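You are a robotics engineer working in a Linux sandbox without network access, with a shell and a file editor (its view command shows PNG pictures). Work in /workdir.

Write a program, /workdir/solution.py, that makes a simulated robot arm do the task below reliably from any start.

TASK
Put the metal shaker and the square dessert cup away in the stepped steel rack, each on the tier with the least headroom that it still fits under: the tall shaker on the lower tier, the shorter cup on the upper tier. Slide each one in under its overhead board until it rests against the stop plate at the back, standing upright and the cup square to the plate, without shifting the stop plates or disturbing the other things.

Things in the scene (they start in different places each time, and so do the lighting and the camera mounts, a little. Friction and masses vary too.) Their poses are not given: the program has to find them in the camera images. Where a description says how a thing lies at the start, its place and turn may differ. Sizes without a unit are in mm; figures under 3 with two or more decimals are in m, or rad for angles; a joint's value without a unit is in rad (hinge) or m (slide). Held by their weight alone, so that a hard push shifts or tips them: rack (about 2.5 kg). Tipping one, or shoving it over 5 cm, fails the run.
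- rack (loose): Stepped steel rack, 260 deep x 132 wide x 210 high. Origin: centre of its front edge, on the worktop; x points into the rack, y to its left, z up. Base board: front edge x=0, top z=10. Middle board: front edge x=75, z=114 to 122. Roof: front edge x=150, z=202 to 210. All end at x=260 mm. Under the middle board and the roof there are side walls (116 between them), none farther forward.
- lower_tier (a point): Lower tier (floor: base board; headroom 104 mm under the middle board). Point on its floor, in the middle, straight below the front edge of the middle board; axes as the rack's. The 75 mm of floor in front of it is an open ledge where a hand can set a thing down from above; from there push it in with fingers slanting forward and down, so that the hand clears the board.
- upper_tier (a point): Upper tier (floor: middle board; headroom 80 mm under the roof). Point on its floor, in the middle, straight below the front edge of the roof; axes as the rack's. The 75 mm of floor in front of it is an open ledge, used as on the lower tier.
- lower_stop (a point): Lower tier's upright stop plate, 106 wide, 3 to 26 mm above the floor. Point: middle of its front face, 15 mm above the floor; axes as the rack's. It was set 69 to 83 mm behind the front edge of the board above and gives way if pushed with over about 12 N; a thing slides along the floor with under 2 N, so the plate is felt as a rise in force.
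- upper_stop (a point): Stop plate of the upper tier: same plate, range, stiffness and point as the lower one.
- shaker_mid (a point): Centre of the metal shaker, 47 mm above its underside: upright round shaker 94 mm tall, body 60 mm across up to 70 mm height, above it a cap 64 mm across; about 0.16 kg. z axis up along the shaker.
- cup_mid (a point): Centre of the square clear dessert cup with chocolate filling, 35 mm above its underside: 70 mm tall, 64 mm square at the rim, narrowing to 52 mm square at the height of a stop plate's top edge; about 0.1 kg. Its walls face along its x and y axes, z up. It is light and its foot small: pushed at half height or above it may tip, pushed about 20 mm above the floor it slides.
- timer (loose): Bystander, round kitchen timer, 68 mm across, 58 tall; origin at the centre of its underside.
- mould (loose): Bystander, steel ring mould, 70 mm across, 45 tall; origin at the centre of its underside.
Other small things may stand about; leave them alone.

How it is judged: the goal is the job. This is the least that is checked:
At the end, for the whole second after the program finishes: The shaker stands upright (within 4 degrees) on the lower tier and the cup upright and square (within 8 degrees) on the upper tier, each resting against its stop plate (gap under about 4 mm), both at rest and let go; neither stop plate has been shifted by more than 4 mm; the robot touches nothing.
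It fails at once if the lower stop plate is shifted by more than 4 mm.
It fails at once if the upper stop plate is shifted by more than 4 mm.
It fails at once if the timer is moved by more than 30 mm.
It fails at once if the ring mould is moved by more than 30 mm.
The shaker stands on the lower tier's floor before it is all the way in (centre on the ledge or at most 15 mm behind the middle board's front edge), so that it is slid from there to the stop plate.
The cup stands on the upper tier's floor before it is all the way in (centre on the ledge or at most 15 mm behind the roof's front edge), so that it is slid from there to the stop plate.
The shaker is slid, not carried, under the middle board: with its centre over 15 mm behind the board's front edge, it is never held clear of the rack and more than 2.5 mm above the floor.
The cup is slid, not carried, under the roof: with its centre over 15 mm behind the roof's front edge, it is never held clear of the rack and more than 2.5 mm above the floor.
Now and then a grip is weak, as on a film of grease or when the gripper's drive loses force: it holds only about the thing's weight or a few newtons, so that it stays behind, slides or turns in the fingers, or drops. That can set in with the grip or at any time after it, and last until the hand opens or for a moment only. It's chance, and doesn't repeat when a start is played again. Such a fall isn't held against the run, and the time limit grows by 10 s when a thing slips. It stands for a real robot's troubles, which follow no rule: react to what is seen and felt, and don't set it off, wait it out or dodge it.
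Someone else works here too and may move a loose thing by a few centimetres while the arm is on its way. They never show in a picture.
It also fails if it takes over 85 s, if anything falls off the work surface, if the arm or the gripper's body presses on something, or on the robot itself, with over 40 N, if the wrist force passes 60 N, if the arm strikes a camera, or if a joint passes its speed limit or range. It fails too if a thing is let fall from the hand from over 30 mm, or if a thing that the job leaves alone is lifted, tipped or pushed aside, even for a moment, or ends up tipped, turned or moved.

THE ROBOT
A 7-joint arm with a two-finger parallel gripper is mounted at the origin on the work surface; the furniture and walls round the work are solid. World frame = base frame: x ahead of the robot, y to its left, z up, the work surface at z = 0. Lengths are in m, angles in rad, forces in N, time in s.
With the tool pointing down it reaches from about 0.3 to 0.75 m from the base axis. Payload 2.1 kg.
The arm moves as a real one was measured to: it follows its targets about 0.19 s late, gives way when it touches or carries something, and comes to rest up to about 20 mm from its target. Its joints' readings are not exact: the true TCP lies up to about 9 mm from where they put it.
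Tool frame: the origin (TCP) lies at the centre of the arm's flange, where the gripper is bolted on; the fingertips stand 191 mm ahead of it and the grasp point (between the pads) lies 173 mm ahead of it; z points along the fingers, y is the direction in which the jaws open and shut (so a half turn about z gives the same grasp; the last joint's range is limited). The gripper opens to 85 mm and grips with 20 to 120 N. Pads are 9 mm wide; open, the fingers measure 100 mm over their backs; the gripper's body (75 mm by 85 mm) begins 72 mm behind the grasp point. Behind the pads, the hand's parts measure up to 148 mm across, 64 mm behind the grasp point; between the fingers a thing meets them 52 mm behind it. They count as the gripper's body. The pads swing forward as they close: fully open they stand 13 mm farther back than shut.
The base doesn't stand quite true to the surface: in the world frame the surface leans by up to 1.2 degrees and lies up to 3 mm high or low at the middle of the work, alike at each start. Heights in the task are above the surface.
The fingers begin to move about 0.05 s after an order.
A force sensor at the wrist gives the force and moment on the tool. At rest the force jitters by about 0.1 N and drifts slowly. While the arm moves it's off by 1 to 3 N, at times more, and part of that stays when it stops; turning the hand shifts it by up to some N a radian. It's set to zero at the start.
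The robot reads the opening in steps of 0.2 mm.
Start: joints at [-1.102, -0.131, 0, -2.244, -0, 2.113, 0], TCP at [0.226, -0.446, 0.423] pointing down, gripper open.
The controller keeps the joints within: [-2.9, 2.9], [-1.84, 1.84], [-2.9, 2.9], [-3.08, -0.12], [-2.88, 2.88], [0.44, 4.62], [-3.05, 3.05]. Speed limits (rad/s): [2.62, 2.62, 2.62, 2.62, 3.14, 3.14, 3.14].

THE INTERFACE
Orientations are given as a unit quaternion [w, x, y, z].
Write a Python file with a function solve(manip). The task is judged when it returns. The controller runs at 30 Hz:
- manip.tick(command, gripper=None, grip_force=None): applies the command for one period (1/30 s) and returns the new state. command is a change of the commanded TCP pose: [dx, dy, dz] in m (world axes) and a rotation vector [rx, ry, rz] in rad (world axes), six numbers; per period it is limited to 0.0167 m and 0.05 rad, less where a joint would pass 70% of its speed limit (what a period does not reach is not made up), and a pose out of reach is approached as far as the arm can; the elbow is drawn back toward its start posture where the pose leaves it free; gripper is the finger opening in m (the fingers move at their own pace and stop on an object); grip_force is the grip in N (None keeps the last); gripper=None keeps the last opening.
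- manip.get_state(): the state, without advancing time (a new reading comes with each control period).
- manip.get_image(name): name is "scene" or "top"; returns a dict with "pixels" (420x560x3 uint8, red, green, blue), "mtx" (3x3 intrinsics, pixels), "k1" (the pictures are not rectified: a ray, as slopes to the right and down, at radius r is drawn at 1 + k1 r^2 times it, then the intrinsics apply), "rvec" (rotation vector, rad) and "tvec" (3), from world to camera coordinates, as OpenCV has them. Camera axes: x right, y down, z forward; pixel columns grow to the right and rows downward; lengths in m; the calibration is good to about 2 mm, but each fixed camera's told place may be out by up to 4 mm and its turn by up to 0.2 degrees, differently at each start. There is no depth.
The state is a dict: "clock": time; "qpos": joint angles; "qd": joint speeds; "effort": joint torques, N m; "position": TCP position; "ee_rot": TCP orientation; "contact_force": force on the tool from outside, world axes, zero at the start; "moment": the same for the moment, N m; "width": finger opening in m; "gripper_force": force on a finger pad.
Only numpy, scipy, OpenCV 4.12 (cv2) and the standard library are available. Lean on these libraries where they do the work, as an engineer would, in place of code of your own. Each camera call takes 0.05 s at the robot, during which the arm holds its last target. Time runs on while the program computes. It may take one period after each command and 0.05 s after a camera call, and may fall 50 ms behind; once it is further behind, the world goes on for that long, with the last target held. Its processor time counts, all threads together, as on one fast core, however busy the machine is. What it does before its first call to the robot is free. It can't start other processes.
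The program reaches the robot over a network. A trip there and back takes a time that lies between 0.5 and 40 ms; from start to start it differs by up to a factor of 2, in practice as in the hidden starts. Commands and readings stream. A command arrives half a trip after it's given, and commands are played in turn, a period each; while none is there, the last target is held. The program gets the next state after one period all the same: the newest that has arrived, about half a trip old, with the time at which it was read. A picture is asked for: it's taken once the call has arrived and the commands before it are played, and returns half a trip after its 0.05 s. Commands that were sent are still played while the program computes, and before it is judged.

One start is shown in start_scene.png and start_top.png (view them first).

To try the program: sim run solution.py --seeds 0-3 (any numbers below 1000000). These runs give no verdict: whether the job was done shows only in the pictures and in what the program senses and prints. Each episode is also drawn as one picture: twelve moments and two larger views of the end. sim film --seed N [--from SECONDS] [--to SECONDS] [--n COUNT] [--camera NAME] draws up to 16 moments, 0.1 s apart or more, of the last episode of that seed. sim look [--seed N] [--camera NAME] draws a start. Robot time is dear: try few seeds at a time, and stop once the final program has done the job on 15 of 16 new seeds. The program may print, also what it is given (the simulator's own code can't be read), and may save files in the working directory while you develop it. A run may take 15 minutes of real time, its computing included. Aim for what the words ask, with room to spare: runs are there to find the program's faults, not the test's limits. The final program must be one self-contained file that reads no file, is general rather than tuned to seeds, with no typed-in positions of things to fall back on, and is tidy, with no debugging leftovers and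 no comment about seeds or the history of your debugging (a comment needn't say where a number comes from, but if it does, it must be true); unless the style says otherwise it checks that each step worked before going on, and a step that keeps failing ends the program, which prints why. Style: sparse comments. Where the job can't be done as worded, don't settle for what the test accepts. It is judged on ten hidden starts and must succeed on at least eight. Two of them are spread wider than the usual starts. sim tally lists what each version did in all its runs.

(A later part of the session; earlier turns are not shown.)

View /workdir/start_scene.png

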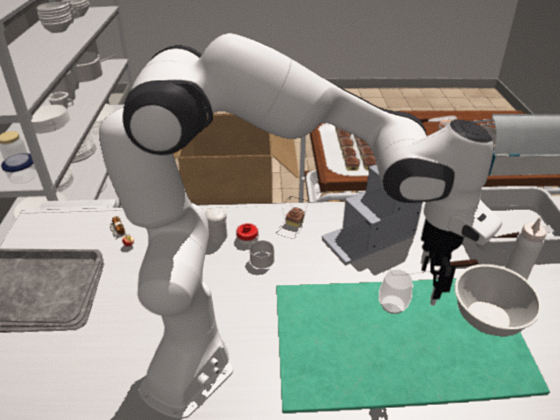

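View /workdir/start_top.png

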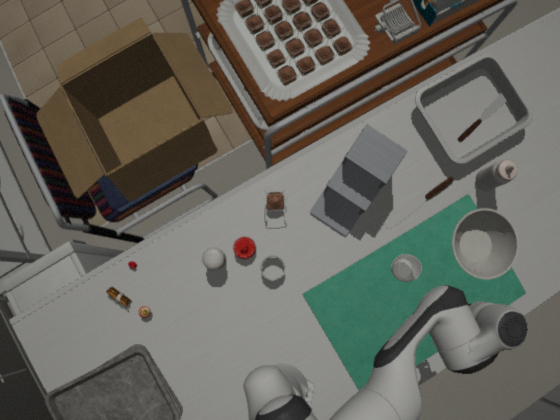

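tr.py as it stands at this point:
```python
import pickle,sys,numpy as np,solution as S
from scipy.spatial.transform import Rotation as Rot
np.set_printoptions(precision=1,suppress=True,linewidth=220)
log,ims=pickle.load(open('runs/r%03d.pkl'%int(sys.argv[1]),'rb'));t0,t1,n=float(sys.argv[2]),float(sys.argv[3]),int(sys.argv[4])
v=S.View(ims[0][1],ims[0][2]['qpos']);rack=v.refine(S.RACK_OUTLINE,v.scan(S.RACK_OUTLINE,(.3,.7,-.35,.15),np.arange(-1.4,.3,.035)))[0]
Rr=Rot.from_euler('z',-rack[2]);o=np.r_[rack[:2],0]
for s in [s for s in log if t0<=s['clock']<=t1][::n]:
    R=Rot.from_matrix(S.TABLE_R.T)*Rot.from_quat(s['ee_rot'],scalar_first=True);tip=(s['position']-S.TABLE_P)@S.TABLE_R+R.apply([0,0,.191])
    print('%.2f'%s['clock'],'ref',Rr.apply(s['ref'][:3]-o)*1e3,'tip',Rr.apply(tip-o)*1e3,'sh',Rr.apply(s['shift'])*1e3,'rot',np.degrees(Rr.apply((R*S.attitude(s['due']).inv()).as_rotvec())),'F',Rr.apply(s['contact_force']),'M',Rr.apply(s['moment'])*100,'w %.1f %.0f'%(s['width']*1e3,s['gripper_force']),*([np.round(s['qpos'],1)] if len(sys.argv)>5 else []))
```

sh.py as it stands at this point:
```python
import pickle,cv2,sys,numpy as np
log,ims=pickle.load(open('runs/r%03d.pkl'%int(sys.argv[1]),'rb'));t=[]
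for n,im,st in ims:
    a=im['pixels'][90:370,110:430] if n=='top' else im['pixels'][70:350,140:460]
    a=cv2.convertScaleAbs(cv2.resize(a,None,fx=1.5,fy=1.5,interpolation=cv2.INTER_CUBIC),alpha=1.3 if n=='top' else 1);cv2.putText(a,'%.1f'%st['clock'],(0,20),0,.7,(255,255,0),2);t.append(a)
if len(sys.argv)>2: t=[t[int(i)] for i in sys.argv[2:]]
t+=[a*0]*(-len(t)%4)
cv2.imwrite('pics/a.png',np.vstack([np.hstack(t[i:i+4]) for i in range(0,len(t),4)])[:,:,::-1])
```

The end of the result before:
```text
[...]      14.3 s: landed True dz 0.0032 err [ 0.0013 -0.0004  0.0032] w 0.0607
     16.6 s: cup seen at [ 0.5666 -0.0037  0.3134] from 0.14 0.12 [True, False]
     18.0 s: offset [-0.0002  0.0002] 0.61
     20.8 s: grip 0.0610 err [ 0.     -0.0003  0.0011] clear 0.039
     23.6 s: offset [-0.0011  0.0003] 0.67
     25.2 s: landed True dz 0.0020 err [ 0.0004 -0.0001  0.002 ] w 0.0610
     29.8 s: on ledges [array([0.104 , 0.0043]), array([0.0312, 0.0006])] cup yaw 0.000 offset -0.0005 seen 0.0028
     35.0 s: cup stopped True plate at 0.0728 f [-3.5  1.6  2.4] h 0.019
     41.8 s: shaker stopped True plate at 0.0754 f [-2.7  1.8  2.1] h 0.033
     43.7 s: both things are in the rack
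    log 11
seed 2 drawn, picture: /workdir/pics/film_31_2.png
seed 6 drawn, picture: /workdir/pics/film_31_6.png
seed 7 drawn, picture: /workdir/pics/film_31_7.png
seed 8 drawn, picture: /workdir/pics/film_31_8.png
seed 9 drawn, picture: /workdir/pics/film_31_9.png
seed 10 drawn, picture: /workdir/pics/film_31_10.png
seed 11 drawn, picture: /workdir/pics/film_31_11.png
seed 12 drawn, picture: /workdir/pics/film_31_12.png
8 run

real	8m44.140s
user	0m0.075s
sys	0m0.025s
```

```bash
cd /workdir; python3 tr.py 8 20.2 25.2 3; echo; python3 tr.py 12 7.7 9.2 1; sim film --seed 2 --from 23.4 --to 25.6 --n 12 --camera scene; python3 sh.py 8 5 6 7 8; sim tally | tail -3
```

View /workdir/pics/a.png

```text
20.20 ref [-225.7  270.1   17. ] tip [-225.2  270.1   17.8] sh [-0.   1.   2.6] rot [-0.  -0.1  0. ] F [-0.5  0.6  0.2] M [-2.6  3.7 -1.5] w 60.7 43
20.30 ref [-225.7  270.1   17.7] tip [-225.1  270.1   17.9] sh [-0.1  1.   2.5] rot [-0.  -0.2  0. ] F [-0.5  0.5  0.5] M [-0.1  3.4 -0.6] w 60.7 43
20.40 ref [-225.7  270.1   24.4] tip [-225.2  270.1   17.9] sh [-0.1  1.   2.4] rot [-0.  -0.2  0. ] F [-0.4  0.7  0.9] M [-2.8  0.4 -0.4] w 60.7 43
20.50 ref [-225.7  270.1   37.7] tip [-225.4  270.    18.2] sh [-0.2  1.   2.4] rot [-0.  -0.1 -0.1] F [-0.6  0.8 -1.5] M [-0.   3.  -0.7] w 60.7 43
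20.60 ref [-225.7  270.1   57. ] tip [-225.7  269.4   21. ] sh [-0.2  1.   2.4] rot [-0.1  0.1 -0.1] F [-0.5  1.3 -2. ] M [0.8 2.1 0.1] w 60.7 43
20.70 ref [-225.7  270.1   77. ] tip [-225.7  269.    29.4] sh [-0.2  1.1  2.4] rot [-0.3  0.2 -0.1] F [-0.8  1.8 -2.7] M [-4.2  3.   0.3] w 60.7 43
20.80 ref [-225.7  270.1   95.1] tip [-224.9  270.4   44.3] sh [-0.2  1.1  2.4] rot [-0.4  0.1 -0.1] F [-0.8  1.  -1.7] M [ 0.3  1.2 -0. ] w 60.7 43
20.90 ref [-225.7  270.1  106.8] tip [-224.2  272.5   63.4] sh [-0.2  1.1  2.4] rot [-0.3  0.  -0.1] F [-0.1 -0.7 -0.9] M [2.2 0.2 0.3] w 60.7 43
21.00 ref [-225.7  270.1  111.8] tip [-224.1  273.7   82.6] sh [-0.2  1.   2.4] rot [-0.1 -0.1 -0.2] F [0.  1.5 0.2] M [ 4.2  1.1 -0.2] w 60.7 43
21.10 ref [-224.3  269.   112.4] tip [-224.6  272.9   97.7] sh [-0.3  0.8  2.4] rot [ 0.  -0.2 -0.1] F [-0.6  1.2  0.1] M [-1.5  2.7 -0.9] w 60.7 43
21.20 ref [-218.9  264.4  114.1] tip [-224.4  273.4  107. ] sh [-0.4  0.6  2.5] rot [ 0.5 -0.4 -0.1] F [-1.9  0.9  0. ] M [ 6.7  8.  -1. ] w 60.7 43
21.30 ref [-209.4  256.3  117.2] tip [-221.7  270.   110.9] sh [-0.6  0.4  2.6] rot [ 0.5 -0.3 -0. ] F [-1.8  1.6 -0.9] M [0.6 8.1 0.6] w 60.7 43
21.40 ref [-195.8  244.7  121.5] tip [-216.1  263.7  112.5] sh [-0.7  0.3  2.7] rot [ 0.1 -0.1 -0. ] F [-0.8  0.8 -1.6] M [ 0.7  5.2 -0.6] w 60.7 43
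21.50 ref [-179.5  230.9  126.6] tip [-208.   256.6  114.1] sh [-0.7  0.3  2.8] rot [-0.1 -0.1  0. ] F [-0.7  2.  -1.5] M [ 3.4  9.3 -1.6] w 60.7 43
21.60 ref [-163.2  217.   131.8] tip [-196.1  247.2  116.8] sh [-0.8  0.3  2.9] rot [-0.3 -0.1  0.1] F [-1.5  0.4 -1.4] M [ 3.4  7.3 -0.8] w 60.7 43
21.70 ref [-146.9  203.2  136.9] tip [-181.   235.6  121. ] sh [-0.8  0.3  2.9] rot [-0.4 -0.1  0. ] F [-0.9  0.  -0.1] M [ 4.1  4.6 -1.3] w 60.7 43
21.80 ref [-130.7  189.3  142.1] tip [-164.3  222.3  126.5] sh [-0.9  0.3  3. ] rot [-0.4 -0.1  0. ] F [-0.   0.4 -2. ] M [ 2.6  3.4 -0.7] w 60.7 43
21.90 ref [-114.4  175.5  147.3] tip [-147.3  207.8  132.6] sh [-0.9  0.2  3.1] rot [-0.4 -0.1 -0. ] F [0.8 0.  0.6] M [ 0.9  0.7 -0.7] w 60.7 43
22.00 ref [-98.1 161.6 152.4] tip [-131.   193.1  138.7] sh [-1.   0.2  3.1] rot [-0.3  0.  -0.1] F [ 0.9  0.9 -1.1] M [ 0.3  1.2 -0.4] w 60.7 43
22.10 ref [-81.8 147.8 157.6] tip [-115.3  178.6  144.3] sh [-1.   0.2  3.2] rot [-0.2  0.1 -0.1] F [0.2 0.3 0. ] M [-1.3  1.  -0.3] w 60.7 43
22.20 ref [-65.5 133.9 162.7] tip [-99.7 164.4 149.7] sh [-1.   0.2  3.2] rot [-0.1  0.2 -0.1] F [-0.3  0.3 -0. ] M [-2.   2.2  0.1] w 60.7 43
22.30 ref [-49.2 120.  167.5] tip [-83.7 150.3 155. ] sh [-1.   0.2  3.2] rot [-0.1  0.1 -0.1] F [-0.2  0.6 -1.1] M [-0.6  1.1 -0.6] w 60.7 43
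22.40 ref [-32.9 105.8 170.9] tip [-67.7 136.3 159.9] sh [-1.1  0.2  3.3] rot [-0.1  0.1 -0.1] F [-0.1  0.3  0.7] M [-1.1  0.7 -0.5] w 60.7 43
22.50 ref [-16.6  91.4 173.1] tip [-52.  122.  164.1] sh [-1.1  0.2  3.3] rot [-0.   0.1 -0.1] F [-0.4  0.5 -1.6] M [-1.9  0.7 -0.7] w 60.7 43
22.60 ref [ -0.3  76.8 174. ] tip [-36.1 107.9 167.5] sh [-1.1  0.2  3.3] rot [ 0.1  0.2 -0.1] F [ 1.1 -0.2 -0.8] M [-0.9 -0.  -0.4] w 60.7 43
22.70 ref [ 16.   62.1 174. ] tip [-20.2  93.7 170.1] sh [-1.1  0.2  3.4] rot [ 0.2  0.2 -0.1] F [-0.6  0.9 -0. ] M [-1.   0.9 -0.1] w 60.7 43
22.80 ref [ 32.3  47.3 174. ] tip [ -4.4  79.  172.1] sh [-1.1  0.2  3.4] rot [ 0.3  0.1 -0.1] F [-0.7 -0.4 -0.6] M [-1.4  0.4 -0.5] w 60.7 43
22.90 ref [ 48.6  32.5 174. ] tip [ 11.5  63.8 173.3] sh [-1.   0.2  3.4] rot [ 0.3  0.1 -0.1] F [-0.1 -0.5 -0.8] M [-2.4  1.4 -1.4] w 60.7 43
23.00 ref [ 65.2  18.5 174. ] tip [ 27.6  48.5 173.9] sh [-1.   0.2  3.4] rot [ 0.2 -0.  -0.1] F [-0.8 -0.9 -0.7] M [-2.5  1.  -0.8] w 60.7 43
23.10 ref [ 80.    7.8 174. ] tip [ 43.7  33.3 173.9] sh [-1.   0.3  3.4] rot [ 0.2 -0.1 -0.1] F [-0.2 -0.2 -0.8] M [-4.6  0.8 -1. ] w 60.7 43
23.20 ref [ 90.6   0.9 174. ] tip [ 59.3  19.8 173.8] sh [-1.   0.3  3.4] rot [ 0.2 -0.1 -0.1] F [ 0.5  0.7 -0.8] M [-6.8 -2.6 -0.8] w 60.7 43
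23.30 ref [ 97.2  -2.4 174. ] tip [ 73.1   8.9 173.6] sh [-0.9  0.4  3.5] rot [ 0.2 -0.1 -0.1] F [-0.2 -0.2 -0.9] M [-9.3 -3.2 -0.8] w 60.7 43
23.40 ref [ 99.4  -2.6 174. ] tip [ 84.    1.8 173.3] sh [-0.8  0.5  3.5] rot [ 0.2 -0.1 -0.1] F [-0.3  0.7 -0.8] M [-9.  -3.9 -1.3] w 60.7 43
23.50 ref [ 99.4  -2.6 174. ] tip [ 91.8  -1.8 172.9] sh [-0.8  0.6  3.5] rot [ 0.1 -0.1 -0.1] F [ 0.4 -0.2 -0.1] M [-9.3 -5.7 -0.1] w 60.7 43
23.60 ref [ 99.4  -2.6 174. ] tip [ 96.3  -3.4 172.3] sh [-0.6  0.7  3.6] rot [-0.1 -0.2 -0.3] F [ 0.3  0.5 -0.5] M [-3.6 -1.7 -1.2] w 60.7 43
23.70 ref [ 99.4  -2.6 174. ] tip [ 98.6  -3.9 172.1] sh [-0.5  0.9  3.8] rot [-0.2 -0.2 -0.4] F [ 0.   0.6 -0.6] M [-2.2 -1.   0.2] w 60.7 43
23.94 ref [ 99.7  -2.1 174. ] tip [ 99.4  -3.1 172.9] sh [-0.4  1.   4. ] rot [-0.1 -0.1 -0. ] F [-0.1  0.1 -0.7] M [-3.   2.1 -0.3] w 60.7 43
24.04 ref [ 99.9  -1.5 174. ] tip [ 99.4  -2.8 173. ] sh [-0.4  1.   4.1] rot [-0.1 -0.1  0. ] F [-0.3  0.2 -0.9] M [-3.4  2.4 -0.2] w 60.7 43
24.14 ref [ 99.9  -1.5 174. ] tip [ 99.4  -2.3 173.2] sh [-0.4  1.   4.2] rot [-0.1 -0.1  0.1] F [-0.1  0.9 -0.4] M [-1.6 -1.  -0. ] w 60.7 43
24.24 ref [ 99.9  -1.5 172. ] tip [ 99.2  -2.2 173.1] sh [-0.4  1.   4.2] rot [-0.1 -0.1  0.1] F [-0.2  0.6 -0.6] M [-1.6  1.5  0.1] w 60.7 43
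24.34 ref [ 99.9  -1.5 167. ] tip [ 99.1  -2.1 172.9] sh [-0.3  1.1  4.2] rot [-0.1 -0.1  0.1] F [-2.9 -2.5 10.7] M [-55.2  57.7  -1.6] w 59.0 46
24.44 ref [ 99.1  -2.1 172.9] tip [ 99.3  -1.7 171.3] sh [-0.3  1.1  4.2] rot [-0. -0. -0.] F [-0.2  0.2 -0.5] M [-3.3  2.  -0.7] w 59.5 14
24.54 ref [ 99.1  -2.1 172.9] tip [ 99.2  -1.7 169.7] sh [-0.3  1.   4.5] rot [-0.1  0.1 -0. ] F [-0.7  0.2  0.4] M [-5.8  9.6  0.1] w 73.7 0
24.64 ref [ 99.1  -2.1 172.9] tip [ 99.4  -1.6 170.2] sh [-0.3  1.   4.8] rot [-0.  0. -0.] F [0.1 0.3 0.1] M [-2.5  0.3  0. ] w 84.9 0
24.74 ref [ 99.1  -2.1 173.4] tip [ 99.5  -1.6 171.4] sh [-0.4  0.9  5. ] rot [ 0.1 -0.  -0.1] F [-0.1  0.3 -0.1] M [-2.9  0.5 -1.2] w 85.0 0
24.84 ref [ 99.1  -2.1 178.4] tip [ 99.5  -1.6 172.4] sh [-0.4  0.9  5.1] rot [ 0.1 -0.1 -0.1] F [-0.4  0.5  0. ] M [-1.2 -1.5 -0.4] w 85.0 0
24.94 ref [ 99.1  -2.1 188.4] tip [ 99.   -1.7 174.3] sh [-0.4  0.8  5.1] rot [ 0.1  0.1 -0.1] F [-0.6  1.  -1. ] M [-2.5  1.3 -0. ] w 85.0 0
25.04 ref [ 99.1  -2.1 200.9] tip [ 99.   -1.4 179. ] sh [-0.4  0.8  5.1] rot [ 0.1  0.2 -0. ] F [-1.   0.5 -1.1] M [-1.7 -0.9 -0.5] w 85.0 0
25.14 ref [ 99.1  -2.1 209. ] tip [ 99.4  -1.2 187. ] sh [-0.4  0.7  5.1] rot [0.1 0.3 0.1] F [-0.4  1.5 -1. ] M [-1.1 -0.4 -0.1] w 85.0 0

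7.71 ref [-361.6  321.3   25. ] tip [-361.3  320.6   25.6] sh [-0.2  1.   2.5] rot [-0.1 -0.2  0.2] F [ 0.4 -0.9  0. ] M [1.9 2.6 3.1] w 81.7 0
7.74 ref [-361.6  321.3   25. ] tip [-361.2  320.6   25.5] sh [-0.2  1.   2.4] rot [-0.1 -0.2  0.2] F [ 0.5 -0.7 -0. ] M [1.5 3.1 2.7] w 78.8 0
7.78 ref [-361.6  321.3   25. ] tip [-361.2  320.6   25.5] sh [-0.2  1.1  2.4] rot [-0.1 -0.2  0.2] F [ 0.6 -0.4  0.3] M [11.8  3.2  3.3] w 75.8 0
7.81 ref [-361.6  321.3   25. ] tip [-361.2  320.8   25.6] sh [-0.3  1.1  2.4] rot [-0.  -0.2  0.2] F [ 0.4 -0.3  0.5] M [6.6 1.  2.8] w 72.8 0
7.84 ref [-361.6  321.3   25. ] tip [-361.3  320.8   25.5] sh [-0.3  1.1  2.4] rot [-0.  -0.2  0.2] F [ 0.5 -1.2  0.2] M [1.5 3.5 2.5] w 69.8 0
7.88 ref [-361.6  321.3   25. ] tip [-361.3  320.8   25.5] sh [-0.3  1.1  2.4] rot [-0.  -0.2  0.1] F [ 0.5 -1.1  0.5] M [2.3 2.5 2.7] w 66.7 0
7.91 ref [-361.6  321.3   25. ] tip [-361.3  320.9   25.5] sh [-0.3  1.1  2.3] rot [-0.  -0.2  0.1] F [ 0.4 -1.2  0.3] M [2.9 3.  2.4] w 63.7 0
7.94 ref [-361.6  321.3   25. ] tip [-361.3  321.1   25.9] sh [-0.3  1.2  2.3] rot [ 0.  -0.2  0.1] F [ 0.6 -0.8  1.6] M [1.2 1.7 2.7] w 61.6 44
7.97 ref [-361.6  321.3   25. ] tip [-361.2  321.3   26.1] sh [-0.3  1.2  2.3] rot [ 0.  -0.2  0. ] F [ 0.5 -0.5 -0. ] M [10.4  4.5  3. ] w 61.3 44
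8.01 ref [-361.6  321.3   25. ] tip [-361.3  321.2   26.1] sh [-0.3  1.2  2.3] rot [ 0.  -0.2  0. ] F [ 0.5 -0.9  1.5] M [ 3.2 -1.2  3.3] w 61.3 43
8.04 ref [-361.6  321.3   25. ] tip [-361.3  321.2   26. ] sh [-0.3  1.2  2.2] rot [ 0.  -0.2 -0. ] F [ 0.5 -0.4  2.5] M [4.2 1.4 3.8] w 61.3 43
8.07 ref [-361.6  321.3   25. ] tip [-361.2  321.2   26. ] sh [-0.3  1.2  2.2] rot [ 0.  -0.2 -0. ] F [ 0.6 -0.5  3.1] M [-3.7  0.5  4. ] w 61.3 43
8.11 ref [-361.6  321.3   25. ] tip [-361.3  321.2   26. ] sh [-0.3  1.2  2.2] rot [ 0.  -0.2 -0.1] F [ 0.3  0.1 -0.6] M [15.4 -0.7  2.2] w 61.3 44
8.14 ref [-361.6  321.3   25. ] tip [-361.2  321.2   26. ] sh [-0.4  1.2  2.1] rot [ 0.  -0.2 -0.1] F [ 0.3 -0.4  0.7] M [5.8 2.3 3.1] w 61.3 43
8.18 ref [-361.6  321.3   25. ] tip [-361.3  321.2   25.9] sh [-0.4  1.2  2.1] rot [ 0.  -0.2 -0.1] F [ 0.3 -0.3  0.5] M [7.9 0.6 3. ] w 61.3 41
8.21 ref [-361.6  321.3   25. ] tip [-361.3  321.1   25.8] sh [-0.4  1.2  2.1] rot [-0.  -0.2 -0.1] F [ 0.3 -0.9  0.5] M [-1.9 -0.2  3.4] w 61.9 21
8.24 ref [-361.6  321.3   25. ] tip [-361.3  321.1   25.7] sh [-0.4  1.2  2. ] rot [-0.  -0.2 -0.1] F [ 0.4 -0.4  0.5] M [8.8 1.4 2.2] w 62.2 19
8.28 ref [-361.6  321.3   25.7] tip [-361.3  321.    25.7] sh [-0.4  1.2  2. ] rot [-0.  -0.2 -0.1] F [ 0.4 -0.3  1. ] M [11.8  0.7  2.7] w 62.2 18
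8.31 ref [-361.6  321.3   27.2] tip [-361.3  321.    25.7] sh [-0.4  1.2  2. ] rot [-0.  -0.2 -0.1] F [ 0.6 -0.3  1.8] M [10.4 -0.4  3.5] w 62.2 18
8.34 ref [-361.6  321.3   29.4] tip [-361.3  321.    25.6] sh [-0.4  1.2  2. ] rot [-0.  -0.2 -0.1] F [ 0.5 -0.1  1.9] M [13.2 -0.1  4.2] w 62.2 18
8.38 ref [-361.6  321.3   32.4] tip [-361.4  321.    25.6] sh [-0.4  1.2  1.9] rot [-0.  -0.2 -0.1] F [0.5 0.1 1.9] M [17.5 -1.   3.4] w 62.2 18
8.41 ref [-361.6  321.3   36.1] tip [-361.3  321.1   25.7] sh [-0.4  1.2  1.9] rot [-0.  -0.2 -0.1] F [ 0.3 -0.6 -0.6] M [6.2 0.1 2.2] w 62.2 18
8.44 ref [-361.6  321.3   40.6] tip [-361.4  321.    25.8] sh [-0.4  1.2  1.9] rot [-0.  -0.2 -0.1] F [ 0.5 -0.4 -1.2] M [6.4 1.2 2.3] w 62.2 18
8.47 ref [-361.6  321.3   45.7] tip [-361.5  320.9   25.9] sh [-0.4  1.2  1.9] rot [-0.1 -0.1 -0.1] F [ 0.5 -0.4 -1.6] M [4.2 0.6 2.1] w 62.2 18
8.51 ref [-361.6  321.3   51.7] tip [-361.6  320.7   26.3] sh [-0.4  1.2  1.9] rot [-0.1 -0.1 -0.1] F [ 0.9 -0.5 -2.1] M [ 4.5 -0.3  3.7] w 62.2 18
8.54 ref [-361.6  321.3   58.3] tip [-361.8  320.4   26.9] sh [-0.4  1.2  1.9] rot [-0.2 -0.  -0.2] F [ 0.5 -0.7 -2.7] M [4.1 0.6 3.2] w 62.2 18
8.57 ref [-361.6  321.3   65. ] tip [-361.9  320.1   28.1] sh [-0.4  1.3  1.9] rot [-0.2  0.  -0.2] F [ 0.5 -0.6 -2.3] M [3.4 1.1 3.4] w 62.2 18
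8.61 ref [-361.6  321.3   71.7] tip [-362.   319.8   30. ] sh [-0.4  1.3  1.9] rot [-0.3  0.1 -0.2] F [-0.  -1.2 -1.6] M [1.8 3.7 2.8] w 62.2 16
8.64 ref [-361.6  321.3   78.3] tip [-362.1  319.7   32.6] sh [-0.4  1.3  1.9] rot [-0.3  0.2 -0.2] F [-0.7 -1.4 -1.5] M [ 3.2 12.2  2.1] w 62.2 13
8.68 ref [-361.6  321.3   85. ] tip [-362.1  319.9   36.2] sh [-0.4  1.3  1.9] rot [-0.4  0.2 -0.2] F [-0.5 -1.7 -1.5] M [-10.2  28.5   6.1] w 62.2 5
8.71 ref [-361.6  321.3   91.7] tip [-362.3  320.5   40.6] sh [-0.4  1.3  1.9] rot [-0.4  0.2 -0.2] F [-1.2 -0.4 -1.7] M [11.1 36.5  3.2] w 60.2 6
8.74 ref [-361.6  321.3   97.8] tip [-362.5  321.5   45.9] sh [-0.4  1.3  1.9] rot [-0.4  0.2 -0.2] F [-0.6 -1.3 -1.9] M [ 8.3 13.8  2.6] w 54.7 1
8.78 ref [-361.6  321.3  103.1] tip [-362.5  322.5   51.7] sh [-0.4  1.3  1.9] rot [-0.4  0.2 -0.1] F [ 0.3 -0.8 -2.2] M [4.3 2.4 3.5] w 47.1 0
8.81 ref [-361.6  321.3  107.8] tip [-362.3  323.3   58.1] sh [-0.4  1.3  1.9] rot [-0.3  0.2 -0.1] F [ 0.3 -1.  -2.3] M [5.1 2.7 3.2] w 39.3 0
8.84 ref [-362.3  323.3   58.1] tip [-362.1  324.2   64.9] sh [-0.4  1.3  1.9] rot [-0.3  0.1 -0.1] F [-0.8 -1.  -1.3] M [6.2 1.7 2.5] w 31.4 0
8.88 ref [-362.3  323.3   58.1] tip [-361.8  324.8   71.8] sh [-0.4  1.3  1.7] rot [-0.2  0.1 -0.1] F [-0.5 -0.4 -0.5] M [4.2 2.2 2.8] w 23.3 0
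8.91 ref [-362.3  323.3   58.1] tip [-361.4  325.4   78.9] sh [-0.4  1.2  1.2] rot [-0.2  0.1 -0.2] F [-1.5 -1.  -0.6] M [5.1 1.4 2.8] w 17.7 0
8.94 ref [-362.3  323.3   58.1] tip [-361.2  325.7   85.3] sh [-0.5  1.2  0.5] rot [-0.1  0.  -0.1] F [-0.7 -1.2  0.9] M [-1.4  3.4  3.2] w 21.9 0
8.97 ref [-362.3  323.3   58.1] tip [-360.6  326.7   90.8] sh [-0.5  1.1 -0.4] rot [ 0.2 -0.1 -0.1] F [ 0.1 -0.7  2.9] M [-6.8 -1.5  3.6] w 26.9 0
9.01 ref [-362.3  323.3   58.1] tip [-360.3  327.6   93.9] sh [-0.6  1.  -1.5] rot [ 0.6 -0.2 -0.1] F [ 0.  -0.2  4.6] M [ 4.5 -0.7  3. ] w 31.9 0
9.04 ref [-362.3  323.3   58.1] tip [-360.4  328.    94. ] sh [-0.6  0.8 -2.6] rot [ 0.8 -0.3 -0.1] F [0.5 0.6 3.7] M [5.5 0.7 3.6] w 36.8 0
9.07 ref [-362.3  323.3   58.1] tip [-360.5  328.1   91. ] sh [-0.7  0.7 -3.8] rot [ 1.  -0.3 -0.1] F [ 0.5 -0.3  3.4] M [5.2 3.  2.8] w 41.8 0
9.11 ref [-362.3  323.3   58.1] tip [-360.7  327.6   85.7] sh [-0.7  0.5 -4.9] rot [ 1.1 -0.4  0. ] F [0.7 0.1 2.8] M [4.2 2.1 2.5] w 46.8 0
9.14 ref [-362.3  323.3   58.1] tip [-361.   326.2   78.6] sh [-0.8  0.4 -5.9] rot [ 1.1 -0.4  0.1] F [0.2 0.8 2.2] M [0.  2.1 2.4] w 51.9 0
9.18 ref [-362.3  323.3   58.1] tip [-361.5  324.5   70.7] sh [-0.8  0.3 -6.5] rot [ 0.9 -0.4  0.1] F [ 0.4 -0.2  0.6] M [-1.3  2.1  2.7] w 56.9 0
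picture: /workdir/pics/part_1_2.png
version 6, dev.py: 4 runs, on seeds 2-5; peak wrist force 9 N, highest fall 0 mm, largest shift of a thing to be left alone 0 mm
version 7, dev.py: 8 runs, on seeds 2,6-12; peak wrist force 8 N, highest fall 123 mm, largest shift of a thing to be left alone 6 mm
The program as it stands hasn't run.
```

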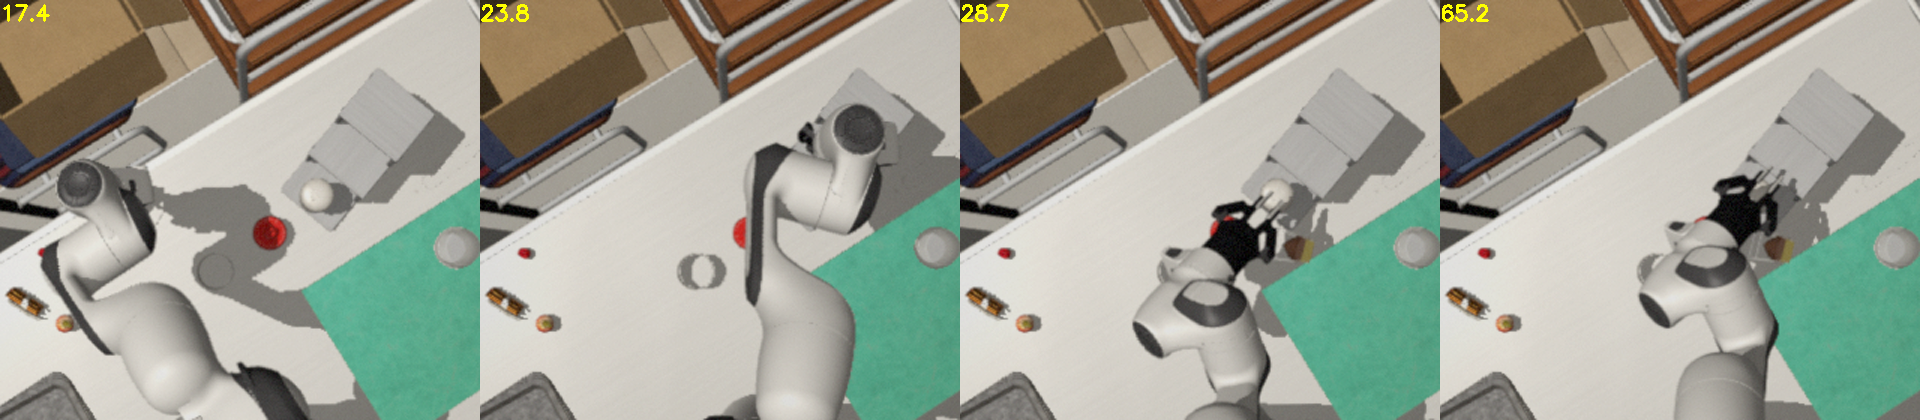

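View /workdir/pics/part_1_2.png

```bash
cd /workdir; python3 tr.py 8 24.2 24.6 1; python3 - <<'E'
import pickle,numpy as np,glob
for f in sorted(glob.glob('runs/*.pkl')):
    log,ims=pickle.load(open(f,'rb'));out=[];prev=None
    for a,s in zip(log,log[1:]):
        if s['g']==0 and (abs(s['width']-a['width'])>.0003 or abs(s['gripper_force']-a['gripper_force'])>3): out.append('%.2f:%.1f/%.0f'%(s['clock'],s['width']*1e3,s['gripper_force']))
    print(f,' '.join(out))
E
```

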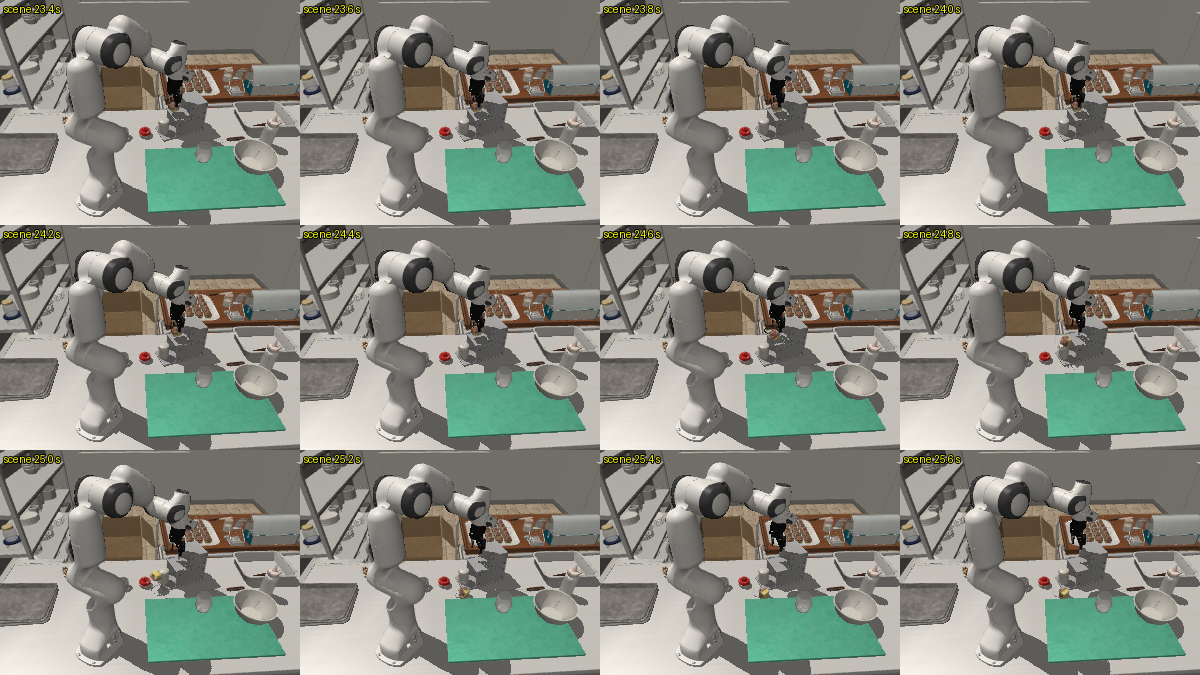

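```text
24.21 ref [ 99.9  -1.5 173. ] tip [ 99.3  -2.2 173.2] sh [-0.4  1.   4.2] rot [-0.1 -0.1  0.1] F [-0.2  0.5 -0.7] M [-2.9  1.6 -0.3] w 60.7 43
24.24 ref [ 99.9  -1.5 172. ] tip [ 99.2  -2.2 173.1] sh [-0.4  1.   4.2] rot [-0.1 -0.1  0.1] F [-0.2  0.6 -0.6] M [-1.6  1.5  0.1] w 60.7 43
24.27 ref [ 99.9  -1.5 170.7] tip [ 99.2  -2.1 173.2] sh [-0.4  1.   4.2] rot [-0.1 -0.1  0.1] F [-0.1  0.5 -0.9] M [-3.5  1.7 -0.1] w 60.7 43
24.31 ref [ 99.9  -1.5 169. ] tip [ 99.2  -2.1 173.1] sh [-0.3  1.1  4.2] rot [-0.1 -0.1  0.1] F [-0.1  0.4 -0.7] M [-2.1  0.2 -0.6] w 60.7 43
24.34 ref [ 99.9  -1.5 167. ] tip [ 99.1  -2.1 172.9] sh [-0.3  1.1  4.2] rot [-0.1 -0.1  0.1] F [-2.9 -2.5 10.7] M [-55.2  57.7  -1.6] w 59.0 46
24.38 ref [ 99.1  -2.1 172.9] tip [ 99.2  -2.1 172.5] sh [-0.3  1.1  4.2] rot [-0.1 -0.   0.1] F [-0.   0.3 -0.6] M [-2.6  1.3 -0.2] w 58.9 45
24.41 ref [ 99.1  -2.1 172.9] tip [ 99.2  -1.9 172. ] sh [-0.3  1.1  4.2] rot [-0.1 -0.   0. ] F [-0.2  0.1 -0.5] M [-3.   1.6 -0. ] w 58.9 45
24.44 ref [ 99.1  -2.1 172.9] tip [ 99.3  -1.7 171.3] sh [-0.3  1.1  4.2] rot [-0. -0. -0.] F [-0.2  0.2 -0.5] M [-3.3  2.  -0.7] w 59.5 14
24.48 ref [ 99.1  -2.1 172.9] tip [ 99.4  -1.6 170.3] sh [-0.3  1.1  4.3] rot [-0. -0. -0.] F [0.5 0.5 0.4] M [ 4.7 -5.8 -0.4] w 63.7 0
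24.51 ref [ 99.1  -2.1 172.9] tip [ 99.2  -1.7 169.7] sh [-0.3  1.   4.4] rot [-0.1  0.1 -0. ] F [-0.3  0.1 -0.9] M [-7.5  6.1  0.6] w 68.7 0
24.54 ref [ 99.1  -2.1 172.9] tip [ 99.2  -1.7 169.7] sh [-0.3  1.   4.5] rot [-0.1  0.1 -0. ] F [-0.7  0.2  0.4] M [-5.8  9.6  0.1] w 73.7 0
24.57 ref [ 99.1  -2.1 172.9] tip [ 99.2  -1.7 169.8] sh [-0.3  1.   4.6] rot [-0.1  0.  -0. ] F [0.  0.4 0.3] M [-1.7  0.2 -0.3] w 78.7 0
runs/r000.pkl 8.67:58.4/62
runs/r001.pkl 
runs/r002.pkl 
runs/r003.pkl 6.37:59.2/43
runs/r004.pkl 19.83:60.9/43 19.97:59.2/34 20.00:58.9/54
runs/r005.pkl 
runs/r006.pkl 20.41:60.2/43 20.44:59.6/43
runs/r007.pkl 
runs/r008.pkl 7.47:61.2/44 20.00:60.7/43 24.34:59.0/46
runs/r009.pkl 6.34:59.0/42
runs/r010.pkl 8.32:59.0/43 20.89:60.9/43
runs/r011.pkl 7.50:60.9/40 7.57:61.3/20 7.60:61.6/14 7.97:60.9/44
runs/r012.pkl 7.97:61.3/44 8.21:61.9/21 8.24:62.2/19 8.64:62.2/13 8.68:62.2/5 8.71:60.2/6 8.74:54.7/1 8.78:47.1/0 8.81:39.3/0 14.93:60.7/44 28.26:60.9/43 28.39:59.0/45
```

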